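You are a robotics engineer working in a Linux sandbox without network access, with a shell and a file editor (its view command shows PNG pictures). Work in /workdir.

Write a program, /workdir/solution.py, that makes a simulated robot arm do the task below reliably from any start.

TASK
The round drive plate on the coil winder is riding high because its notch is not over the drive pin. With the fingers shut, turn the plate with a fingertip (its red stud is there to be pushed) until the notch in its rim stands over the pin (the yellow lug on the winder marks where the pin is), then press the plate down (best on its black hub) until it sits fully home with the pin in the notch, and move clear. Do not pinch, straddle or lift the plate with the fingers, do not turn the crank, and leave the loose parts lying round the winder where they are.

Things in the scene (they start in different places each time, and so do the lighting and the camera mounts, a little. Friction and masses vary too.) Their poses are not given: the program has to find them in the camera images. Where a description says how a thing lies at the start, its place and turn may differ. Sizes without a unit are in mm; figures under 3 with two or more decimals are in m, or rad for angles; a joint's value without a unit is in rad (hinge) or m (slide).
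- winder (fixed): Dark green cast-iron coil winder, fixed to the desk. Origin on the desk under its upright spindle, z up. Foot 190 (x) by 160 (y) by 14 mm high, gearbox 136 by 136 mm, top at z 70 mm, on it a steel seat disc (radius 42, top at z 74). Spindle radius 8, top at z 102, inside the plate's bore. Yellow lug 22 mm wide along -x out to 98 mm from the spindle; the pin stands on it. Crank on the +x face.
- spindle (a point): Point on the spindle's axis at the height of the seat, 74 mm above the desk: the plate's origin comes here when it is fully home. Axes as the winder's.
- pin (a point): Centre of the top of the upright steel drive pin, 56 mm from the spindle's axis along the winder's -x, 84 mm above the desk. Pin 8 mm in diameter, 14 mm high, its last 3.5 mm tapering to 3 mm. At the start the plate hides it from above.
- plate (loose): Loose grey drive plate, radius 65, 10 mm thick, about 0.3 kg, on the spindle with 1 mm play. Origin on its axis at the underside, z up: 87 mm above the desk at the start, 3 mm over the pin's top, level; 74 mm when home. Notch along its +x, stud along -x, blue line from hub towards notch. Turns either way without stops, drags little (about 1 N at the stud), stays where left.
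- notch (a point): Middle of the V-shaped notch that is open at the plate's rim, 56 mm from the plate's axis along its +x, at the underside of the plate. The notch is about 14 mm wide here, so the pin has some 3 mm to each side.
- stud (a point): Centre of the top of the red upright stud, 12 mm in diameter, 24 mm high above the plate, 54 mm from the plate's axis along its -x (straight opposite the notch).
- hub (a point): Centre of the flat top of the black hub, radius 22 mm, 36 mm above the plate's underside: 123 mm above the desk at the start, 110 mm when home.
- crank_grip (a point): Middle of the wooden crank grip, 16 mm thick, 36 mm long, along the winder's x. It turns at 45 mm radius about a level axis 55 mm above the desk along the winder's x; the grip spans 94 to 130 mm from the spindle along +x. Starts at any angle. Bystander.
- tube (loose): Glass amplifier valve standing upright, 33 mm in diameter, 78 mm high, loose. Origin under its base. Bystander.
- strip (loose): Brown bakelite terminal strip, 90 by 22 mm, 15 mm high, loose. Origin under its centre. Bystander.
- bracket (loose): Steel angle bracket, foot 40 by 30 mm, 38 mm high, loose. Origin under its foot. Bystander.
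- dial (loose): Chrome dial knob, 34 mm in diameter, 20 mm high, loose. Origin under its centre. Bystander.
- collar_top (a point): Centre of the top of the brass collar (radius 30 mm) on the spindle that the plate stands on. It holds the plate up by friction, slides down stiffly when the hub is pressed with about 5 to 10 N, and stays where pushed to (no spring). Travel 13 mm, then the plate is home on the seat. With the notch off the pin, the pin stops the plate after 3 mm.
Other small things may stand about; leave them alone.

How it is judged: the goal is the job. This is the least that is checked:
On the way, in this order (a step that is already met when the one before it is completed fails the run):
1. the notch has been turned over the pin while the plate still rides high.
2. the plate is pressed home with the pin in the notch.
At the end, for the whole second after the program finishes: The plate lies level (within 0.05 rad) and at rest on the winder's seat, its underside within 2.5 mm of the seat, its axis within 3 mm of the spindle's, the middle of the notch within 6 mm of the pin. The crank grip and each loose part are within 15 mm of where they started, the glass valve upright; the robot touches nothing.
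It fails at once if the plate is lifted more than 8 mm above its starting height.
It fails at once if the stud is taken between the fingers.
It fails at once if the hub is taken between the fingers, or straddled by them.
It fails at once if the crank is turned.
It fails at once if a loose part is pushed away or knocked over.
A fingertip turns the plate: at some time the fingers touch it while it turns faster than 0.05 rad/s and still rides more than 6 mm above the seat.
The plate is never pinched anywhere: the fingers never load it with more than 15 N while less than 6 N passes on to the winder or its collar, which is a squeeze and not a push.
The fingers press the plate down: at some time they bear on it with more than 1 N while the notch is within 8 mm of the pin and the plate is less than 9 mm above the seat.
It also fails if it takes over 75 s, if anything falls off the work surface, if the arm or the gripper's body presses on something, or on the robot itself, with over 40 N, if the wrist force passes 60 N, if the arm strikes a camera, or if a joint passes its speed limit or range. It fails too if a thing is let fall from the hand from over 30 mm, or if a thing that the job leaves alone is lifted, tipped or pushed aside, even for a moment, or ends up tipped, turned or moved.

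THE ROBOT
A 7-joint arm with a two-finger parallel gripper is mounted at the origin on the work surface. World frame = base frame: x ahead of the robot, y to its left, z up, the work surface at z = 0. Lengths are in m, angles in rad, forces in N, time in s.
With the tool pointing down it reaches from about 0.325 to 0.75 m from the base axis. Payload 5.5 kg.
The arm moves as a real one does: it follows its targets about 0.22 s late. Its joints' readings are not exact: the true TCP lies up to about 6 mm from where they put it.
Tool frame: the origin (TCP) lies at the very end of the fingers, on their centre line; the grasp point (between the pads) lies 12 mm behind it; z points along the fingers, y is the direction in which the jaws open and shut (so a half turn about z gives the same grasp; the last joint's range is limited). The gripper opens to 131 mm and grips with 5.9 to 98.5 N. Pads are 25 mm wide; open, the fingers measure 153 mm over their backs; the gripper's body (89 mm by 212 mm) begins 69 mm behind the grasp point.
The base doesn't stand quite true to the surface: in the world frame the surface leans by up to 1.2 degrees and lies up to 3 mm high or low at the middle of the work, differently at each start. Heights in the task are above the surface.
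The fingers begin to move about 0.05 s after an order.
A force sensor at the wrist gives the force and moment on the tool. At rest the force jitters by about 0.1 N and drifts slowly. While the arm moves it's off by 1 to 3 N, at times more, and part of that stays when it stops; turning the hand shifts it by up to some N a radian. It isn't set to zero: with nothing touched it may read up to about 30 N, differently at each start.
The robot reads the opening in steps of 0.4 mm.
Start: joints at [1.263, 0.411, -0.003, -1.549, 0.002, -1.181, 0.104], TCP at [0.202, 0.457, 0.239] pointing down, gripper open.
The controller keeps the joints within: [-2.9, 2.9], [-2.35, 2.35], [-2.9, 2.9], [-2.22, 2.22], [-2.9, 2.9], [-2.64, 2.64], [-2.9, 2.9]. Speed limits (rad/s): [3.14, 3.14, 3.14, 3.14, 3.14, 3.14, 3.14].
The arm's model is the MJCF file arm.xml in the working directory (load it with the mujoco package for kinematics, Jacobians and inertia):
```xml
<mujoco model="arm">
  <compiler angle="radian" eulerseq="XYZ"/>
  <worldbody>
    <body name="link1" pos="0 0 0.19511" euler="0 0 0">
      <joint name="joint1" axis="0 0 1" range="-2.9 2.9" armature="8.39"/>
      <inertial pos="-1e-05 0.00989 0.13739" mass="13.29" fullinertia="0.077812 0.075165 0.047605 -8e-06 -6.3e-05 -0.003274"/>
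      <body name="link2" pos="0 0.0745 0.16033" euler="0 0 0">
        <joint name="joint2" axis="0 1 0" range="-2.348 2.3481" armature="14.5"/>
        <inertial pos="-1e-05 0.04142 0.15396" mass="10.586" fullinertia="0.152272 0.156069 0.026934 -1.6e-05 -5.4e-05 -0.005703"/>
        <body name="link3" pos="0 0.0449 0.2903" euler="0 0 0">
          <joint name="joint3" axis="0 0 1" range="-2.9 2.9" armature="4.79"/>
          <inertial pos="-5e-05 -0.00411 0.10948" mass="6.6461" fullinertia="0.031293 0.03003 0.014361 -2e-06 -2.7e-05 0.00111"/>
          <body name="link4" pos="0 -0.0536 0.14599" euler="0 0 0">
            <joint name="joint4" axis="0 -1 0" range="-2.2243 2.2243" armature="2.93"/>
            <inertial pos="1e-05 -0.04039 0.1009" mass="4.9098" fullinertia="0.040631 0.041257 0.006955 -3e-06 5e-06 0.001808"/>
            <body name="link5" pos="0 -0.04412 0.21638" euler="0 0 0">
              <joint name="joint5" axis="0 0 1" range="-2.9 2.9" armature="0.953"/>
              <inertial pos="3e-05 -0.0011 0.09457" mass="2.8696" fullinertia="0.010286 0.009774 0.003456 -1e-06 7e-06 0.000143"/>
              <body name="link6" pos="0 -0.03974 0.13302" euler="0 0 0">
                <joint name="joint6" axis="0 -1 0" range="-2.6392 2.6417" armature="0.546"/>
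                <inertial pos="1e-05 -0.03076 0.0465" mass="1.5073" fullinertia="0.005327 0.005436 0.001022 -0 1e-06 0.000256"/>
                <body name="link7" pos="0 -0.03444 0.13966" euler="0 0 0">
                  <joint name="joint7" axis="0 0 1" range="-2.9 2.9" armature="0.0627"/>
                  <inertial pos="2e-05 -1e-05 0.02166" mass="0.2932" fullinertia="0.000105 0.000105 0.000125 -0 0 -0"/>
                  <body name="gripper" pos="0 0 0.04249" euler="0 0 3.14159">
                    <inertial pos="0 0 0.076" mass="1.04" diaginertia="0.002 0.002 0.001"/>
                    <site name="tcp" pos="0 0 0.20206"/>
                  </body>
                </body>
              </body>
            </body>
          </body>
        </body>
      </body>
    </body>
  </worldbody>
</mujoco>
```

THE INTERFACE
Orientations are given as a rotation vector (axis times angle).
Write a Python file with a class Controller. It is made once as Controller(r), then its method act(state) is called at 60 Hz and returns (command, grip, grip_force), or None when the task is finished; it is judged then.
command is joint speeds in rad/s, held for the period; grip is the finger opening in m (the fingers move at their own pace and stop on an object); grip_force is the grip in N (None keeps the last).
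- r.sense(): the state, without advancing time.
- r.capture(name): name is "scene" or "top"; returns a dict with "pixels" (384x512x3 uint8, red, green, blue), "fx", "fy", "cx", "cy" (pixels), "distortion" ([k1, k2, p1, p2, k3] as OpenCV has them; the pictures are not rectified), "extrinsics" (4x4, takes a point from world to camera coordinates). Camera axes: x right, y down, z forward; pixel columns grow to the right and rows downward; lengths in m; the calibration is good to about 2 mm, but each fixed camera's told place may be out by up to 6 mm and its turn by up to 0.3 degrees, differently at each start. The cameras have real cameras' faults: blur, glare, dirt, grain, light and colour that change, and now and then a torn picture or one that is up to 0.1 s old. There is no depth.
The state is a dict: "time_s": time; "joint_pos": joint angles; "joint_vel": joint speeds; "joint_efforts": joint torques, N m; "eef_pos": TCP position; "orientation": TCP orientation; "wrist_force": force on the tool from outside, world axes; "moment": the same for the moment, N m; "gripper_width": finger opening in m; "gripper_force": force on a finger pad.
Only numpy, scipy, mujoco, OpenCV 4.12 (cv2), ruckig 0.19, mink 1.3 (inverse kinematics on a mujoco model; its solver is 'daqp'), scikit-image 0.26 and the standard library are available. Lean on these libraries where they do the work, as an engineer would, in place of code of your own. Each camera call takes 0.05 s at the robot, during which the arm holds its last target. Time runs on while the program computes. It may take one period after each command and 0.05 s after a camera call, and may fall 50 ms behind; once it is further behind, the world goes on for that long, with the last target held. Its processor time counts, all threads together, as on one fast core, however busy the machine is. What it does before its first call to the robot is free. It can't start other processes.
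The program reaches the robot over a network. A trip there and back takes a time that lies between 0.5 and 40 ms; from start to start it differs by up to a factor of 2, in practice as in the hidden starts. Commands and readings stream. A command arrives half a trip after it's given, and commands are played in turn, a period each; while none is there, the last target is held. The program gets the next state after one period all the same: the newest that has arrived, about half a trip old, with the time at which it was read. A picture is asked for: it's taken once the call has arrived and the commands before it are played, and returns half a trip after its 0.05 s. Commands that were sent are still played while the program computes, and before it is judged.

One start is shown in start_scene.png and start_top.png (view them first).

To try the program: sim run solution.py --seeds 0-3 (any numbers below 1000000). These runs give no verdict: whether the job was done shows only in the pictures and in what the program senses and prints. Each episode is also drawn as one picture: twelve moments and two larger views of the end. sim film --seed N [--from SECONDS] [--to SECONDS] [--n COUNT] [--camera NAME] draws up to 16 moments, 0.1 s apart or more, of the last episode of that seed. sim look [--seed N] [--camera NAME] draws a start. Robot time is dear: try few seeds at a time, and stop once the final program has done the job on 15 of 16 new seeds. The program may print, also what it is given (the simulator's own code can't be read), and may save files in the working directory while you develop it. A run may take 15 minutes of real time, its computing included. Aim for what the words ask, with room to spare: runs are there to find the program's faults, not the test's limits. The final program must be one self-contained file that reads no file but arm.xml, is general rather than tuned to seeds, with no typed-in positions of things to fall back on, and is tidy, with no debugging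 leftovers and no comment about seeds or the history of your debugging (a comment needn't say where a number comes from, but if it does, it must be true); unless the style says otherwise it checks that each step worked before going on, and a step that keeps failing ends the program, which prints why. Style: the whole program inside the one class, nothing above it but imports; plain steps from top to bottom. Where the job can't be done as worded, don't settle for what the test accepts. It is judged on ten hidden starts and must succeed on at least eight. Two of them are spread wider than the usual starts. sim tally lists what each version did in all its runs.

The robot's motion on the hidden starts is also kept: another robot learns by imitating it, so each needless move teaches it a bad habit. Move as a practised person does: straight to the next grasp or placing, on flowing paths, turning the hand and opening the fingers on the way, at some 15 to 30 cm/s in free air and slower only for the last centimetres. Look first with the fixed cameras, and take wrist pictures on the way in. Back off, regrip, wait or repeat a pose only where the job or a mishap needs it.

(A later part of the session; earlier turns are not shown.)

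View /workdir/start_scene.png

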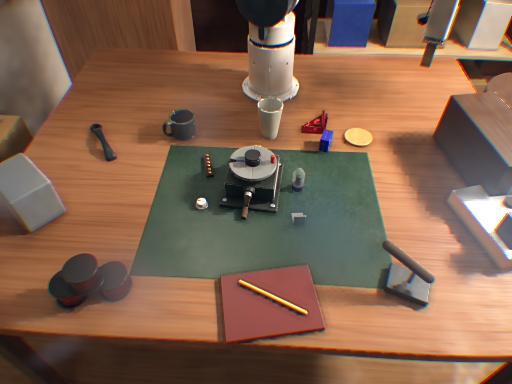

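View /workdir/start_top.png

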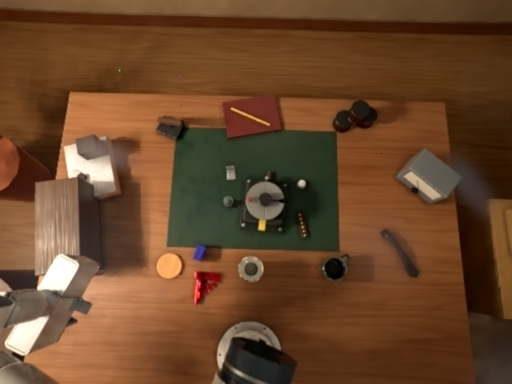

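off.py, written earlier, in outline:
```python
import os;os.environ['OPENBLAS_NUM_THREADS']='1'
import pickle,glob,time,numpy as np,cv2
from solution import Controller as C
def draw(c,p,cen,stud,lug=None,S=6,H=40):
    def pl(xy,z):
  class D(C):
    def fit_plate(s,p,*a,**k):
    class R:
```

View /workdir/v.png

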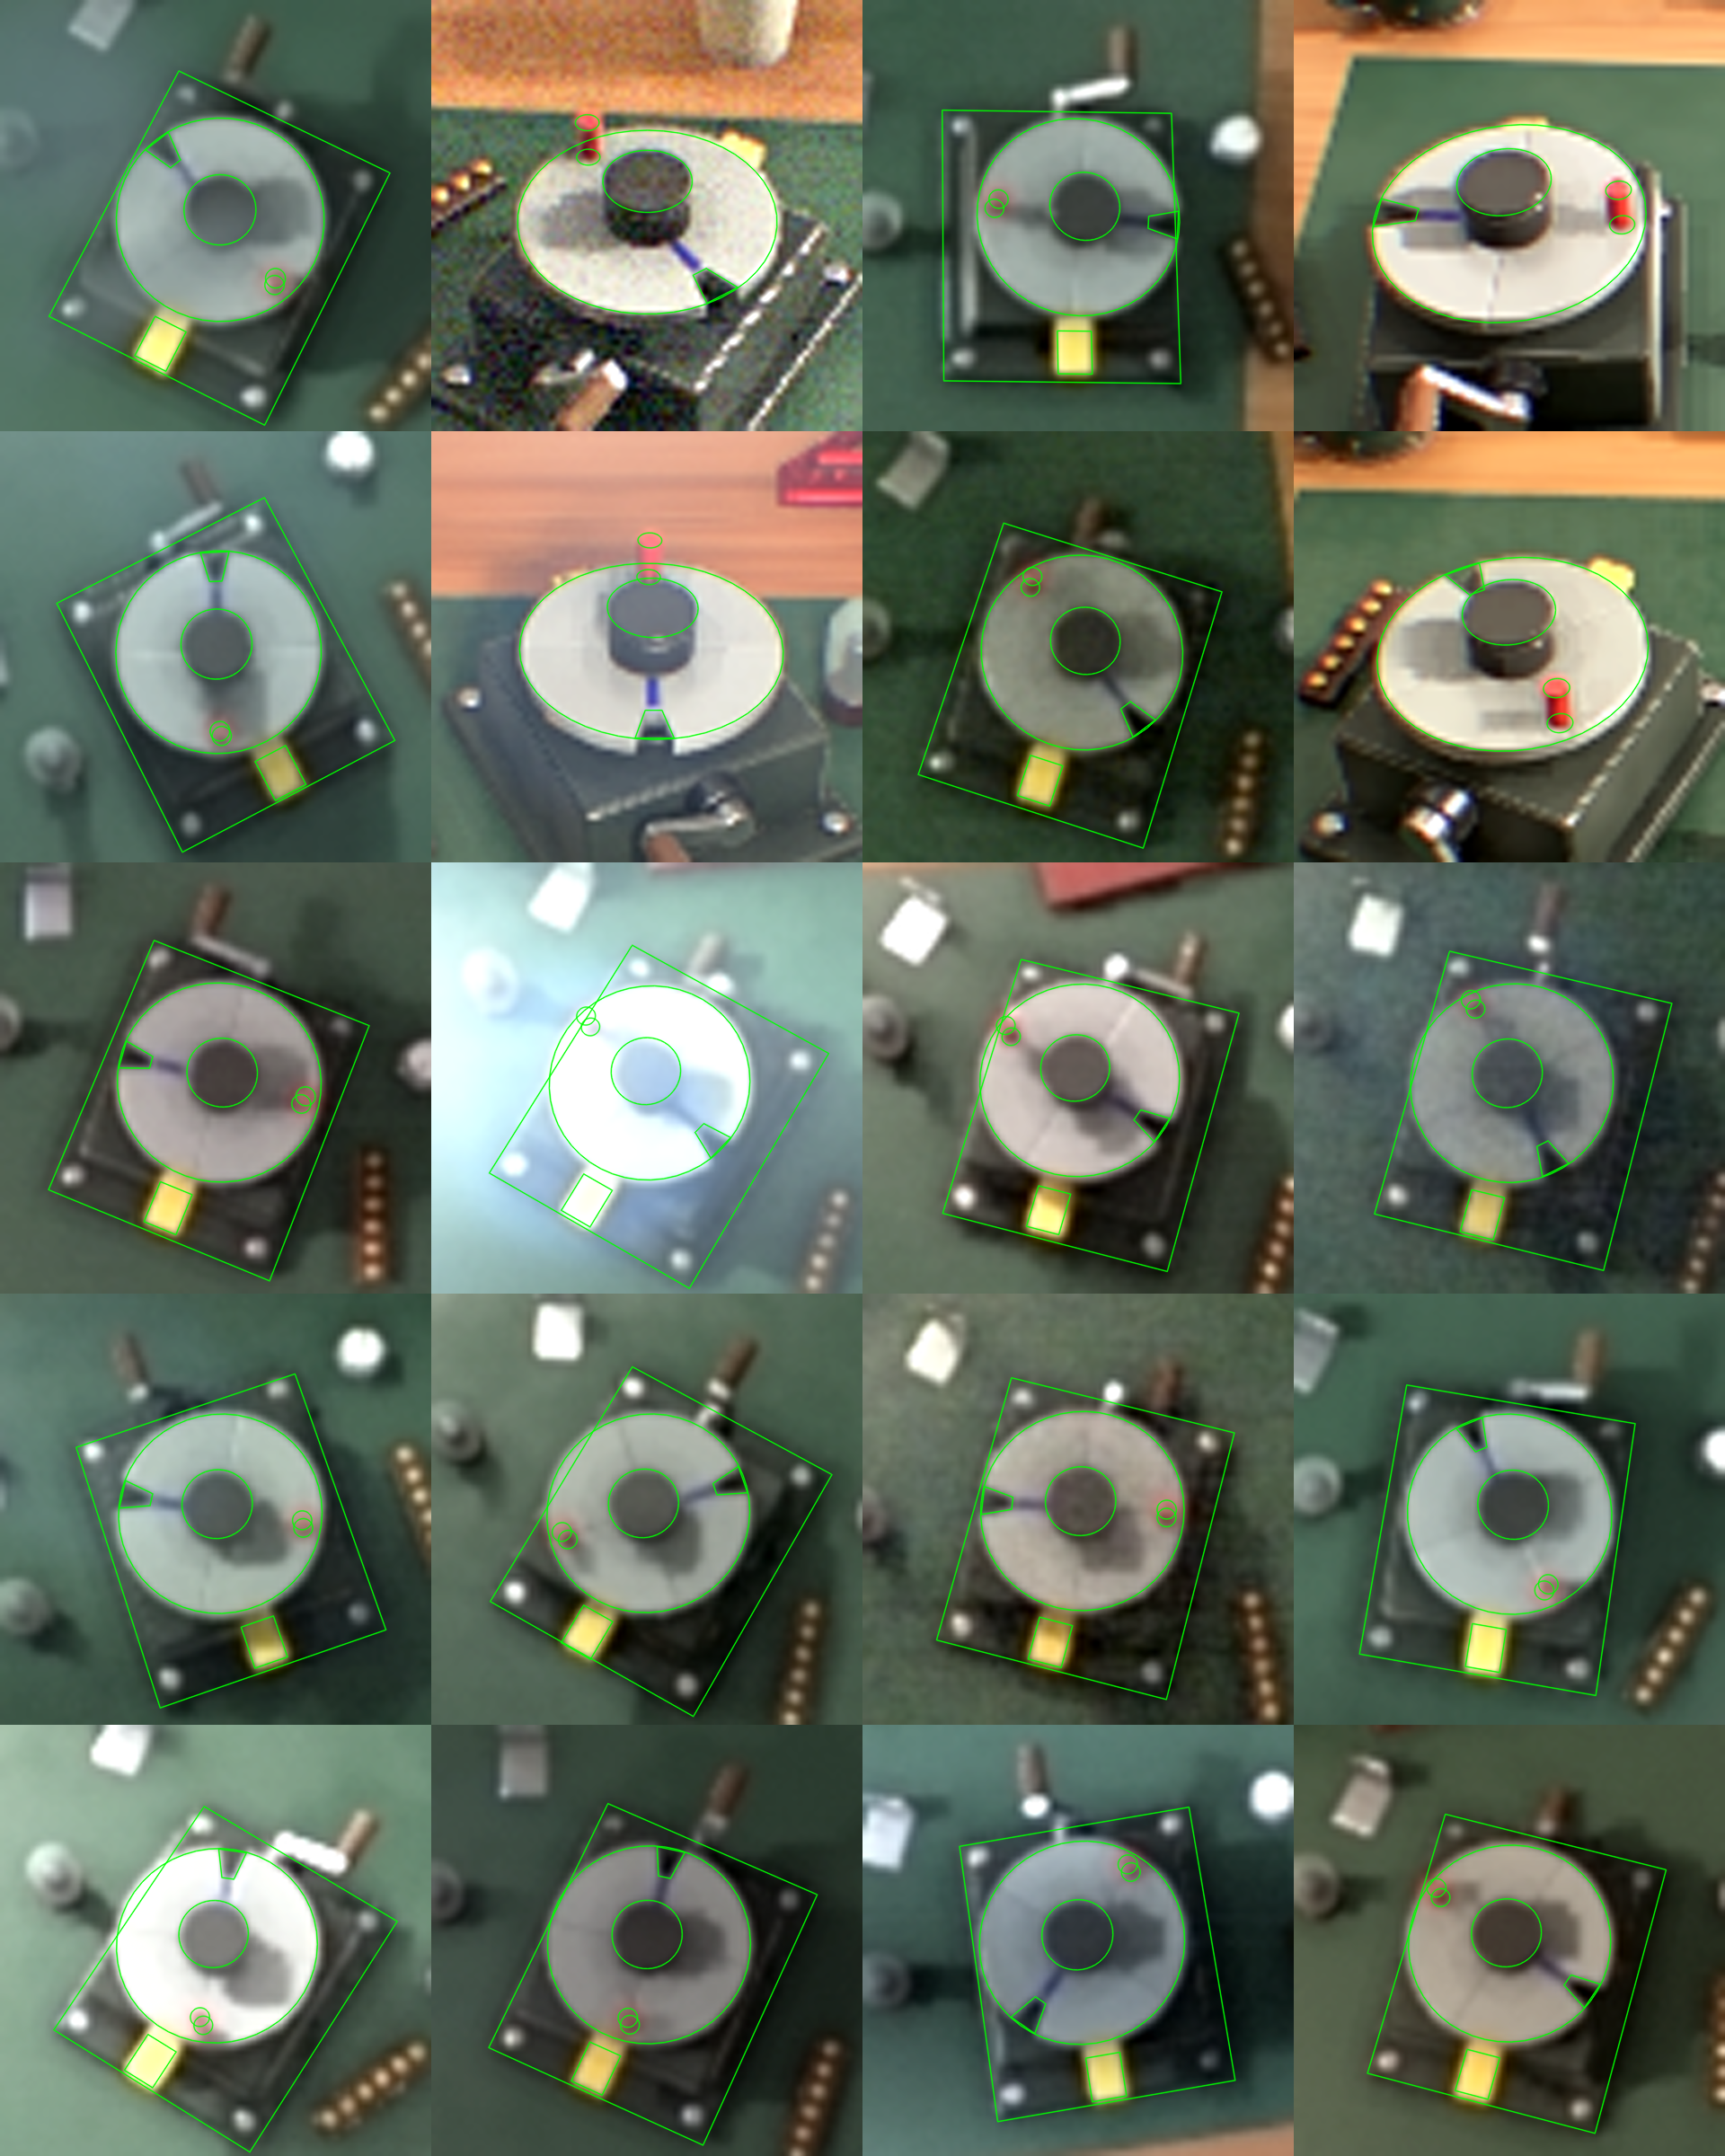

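```bash
cd /workdir; cat > tail.txt <<'E'


import pickle
Base = Controller
class Controller(Base):
    def __init__(s, r):
        super().__init__(r); s.log=[]; s.fits=[]; s.phase='start'
    def act(s, st):
        o=super().act(st)
        s.log.append((st, getattr(s,'pose',np.zeros(4)).copy(), s.phase, s.arm.q.copy(), None if o is None else o[0]))
        if o is None:
            key='%.4f'%s.fits[0][0]['extrinsics'][0][3]; print('key',key)
            pickle.dump((s.log,s.fits,s.centre),open('data/r_%s.pkl'%key,'wb'))
        return o
    def fit_plate(s,p,*a,**k):
        o=super().fit_plate(p,*a,**k); s.fits.append((dict(p,pixels=p['pixels'].astype(np.uint8)),a,k,o)); return o
    def find_winder(s):
        super().find_winder(); print('centre',s.centre.round(4),'scene-top',((s.fits[1][3][0]-s.fits[0][3][0])*1e3).round(1),'pin %.1f stud %.1f miss %.1f'%tuple(np.degrees([s.pin,s.stud,s.miss]))); s.c0=s.centre.copy()
    def measure_turn(s,pt=None):
        o=super().measure_turn(pt); print('t %.1f'%s.state['time_s'],o,'stud %.1f miss %.2f'%tuple(np.degrees([s.wrap(s.stud),s.miss])),'shift',((s.fits[-1][3][0]-s.seen_centre)*1e3).round(1)); return o
    def press_plate(s):
        s.phase='press'; o=yield from super().press_plate(); s.phase='after'; print('press',o,'z err %.1f'%(1e3*(s.state['eef_pos'][2]-s.centre[2]-.013)),'centre moved',((s.centre-s.c0)*1e3).round(1)); return o
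    def check_home(s,f):
        o=super().check_home(f); print('sunk %.1f final miss %.2f'%(s.sunk*1e3,np.degrees(s.wrap(s.pin+np.pi-s.fits[-1][3][1])))); return o
E
cat > show.py <<'E'
import sys,os,glob,pickle
from off import *
n=int(sys.argv[1]);fs=sorted(glob.glob('data/r_*.pkl'),key=os.path.getmtime)[-n:] if len(sys.argv)<3 else ['data/r_%s.pkl'%k for k in sys.argv[2:]]
c=C(None);rows=[];plots=[]
for f in fs:
    log,fits,cen=pickle.load(open(f,'rb'));print(f)
    ims=[draw(c,p,*o,S=5,H=38) for p,a,k,o in (fits if len(fits)<6 else fits[:4]+fits[-1:])];ims+=[ims[0]*0]*(5-len(ims));rows.append(np.hstack(ims));cv2.putText(rows[-1],f,(5,15),0,.5,(255,255,255))
    t=np.array([l[0]['time_s'] for l in log]);P=np.array([l[0]['eef_pos'] for l in log]);R=np.array([l[1] for l in log]);F=np.array([l[0]['wrist_force'] for l in log]);F-=F[1]
    im=np.full((400,1900,3),255,np.uint8);sx=1900/t[-1]
    for y in range(0,400,25):cv2.line(im,(0,y),(1900,y),(235,235,235) if y not in(100,325) else (150,150,150))
    for s in range(int(t[-1])+1):cv2.line(im,(int(s*sx),0),(int(s*sx),400),(225,225,225));cv2.putText(im,str(s),(int(s*sx),395),0,.4,(0,0,0))
    pl=lambda y,col:cv2.polylines(im,[np.c_[t*sx,y].astype(np.int32)],False,col)
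    for j,col in enumerate([(0,0,255),(0,160,0),(255,0,0)]):
        pl(100-1e4*(P[:,j]-np.interp(t-.24,t,R[:,j])),col);pl(325-5*F[:,j],col)
    pl(325-2500*(P[:,2]-cen[2]),(0,0,0));cv2.putText(im,f,(5,15),0,.5,(0,0,0));plots.append(im)
cv2.imwrite('v.png',np.vstack(rows));cv2.imwrite('v2.png',np.vstack(plots))
E
cat solution.py tail.txt > dev.py; sim run dev.py --seeds 0-1; python3 show.py 2
```

View /workdir/v.png

View /workdir/v2.png

```text
seed 0: ran (14.87 s, 0.05 s of it while the program computed)
  peaks (forces smoothed over 0.04 s; joint_speed as a share of its limit): {'wrist_N': 33.96, 'joint_speed': 0.4}
  printed:
    centre [ 0.5295 -0.0386  0.0989] scene-top [-16.5  -2.    0. ] pin 151.8 stud 217.1 miss 114.6
    t 6.4 True stud -38.1 miss 5.84 shift [-6.9 -0.1  0. ]
    t 8.0 True stud -32.2 miss 1.03 shift [-6.6  0.4  0. ]
    press True z err 1.7 centre moved [-1.4 -2.2  0. ]
    sunk 12.9 final miss 2.57
    Done: the plate is home with the pin in the notch.
    key -0.0141
seed 1: ran (16.71 s, 0.07 s of it while the program computed)
  peaks (forces smoothed over 0.04 s; joint_speed as a share of its limit): {'wrist_N': 34.54, 'joint_speed': 0.38}
  printed:
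    centre [0.4976 0.0315 0.096 ] scene-top [ 9.4 -8.9  0. ] pin 205.4 stud 180.4 miss -155.0
    t 6.8 True stud 43.6 miss -17.04 shift [-0.9  0.7  0. ]
    t 8.7 True stud 29.1 miss -2.68 shift [-0.9  0.6  0. ]
    t 10.2 True stud 27.0 miss -1.17 shift [-0.5  0.2  0. ]
    press True z err 2.7 centre moved [ 3.1 -7.5  0. ]
    sunk 13.0 final miss -1.54
    Done: the plate is home with the pin in the notch.
    key 0.0097
seed 0 drawn, picture: /workdir/pics/film_7_0.png
seed 1 drawn, picture: /workdir/pics/film_7_1.png
2 run
data/r_-0.0141.pkl
data/r_0.0097.pkl
```

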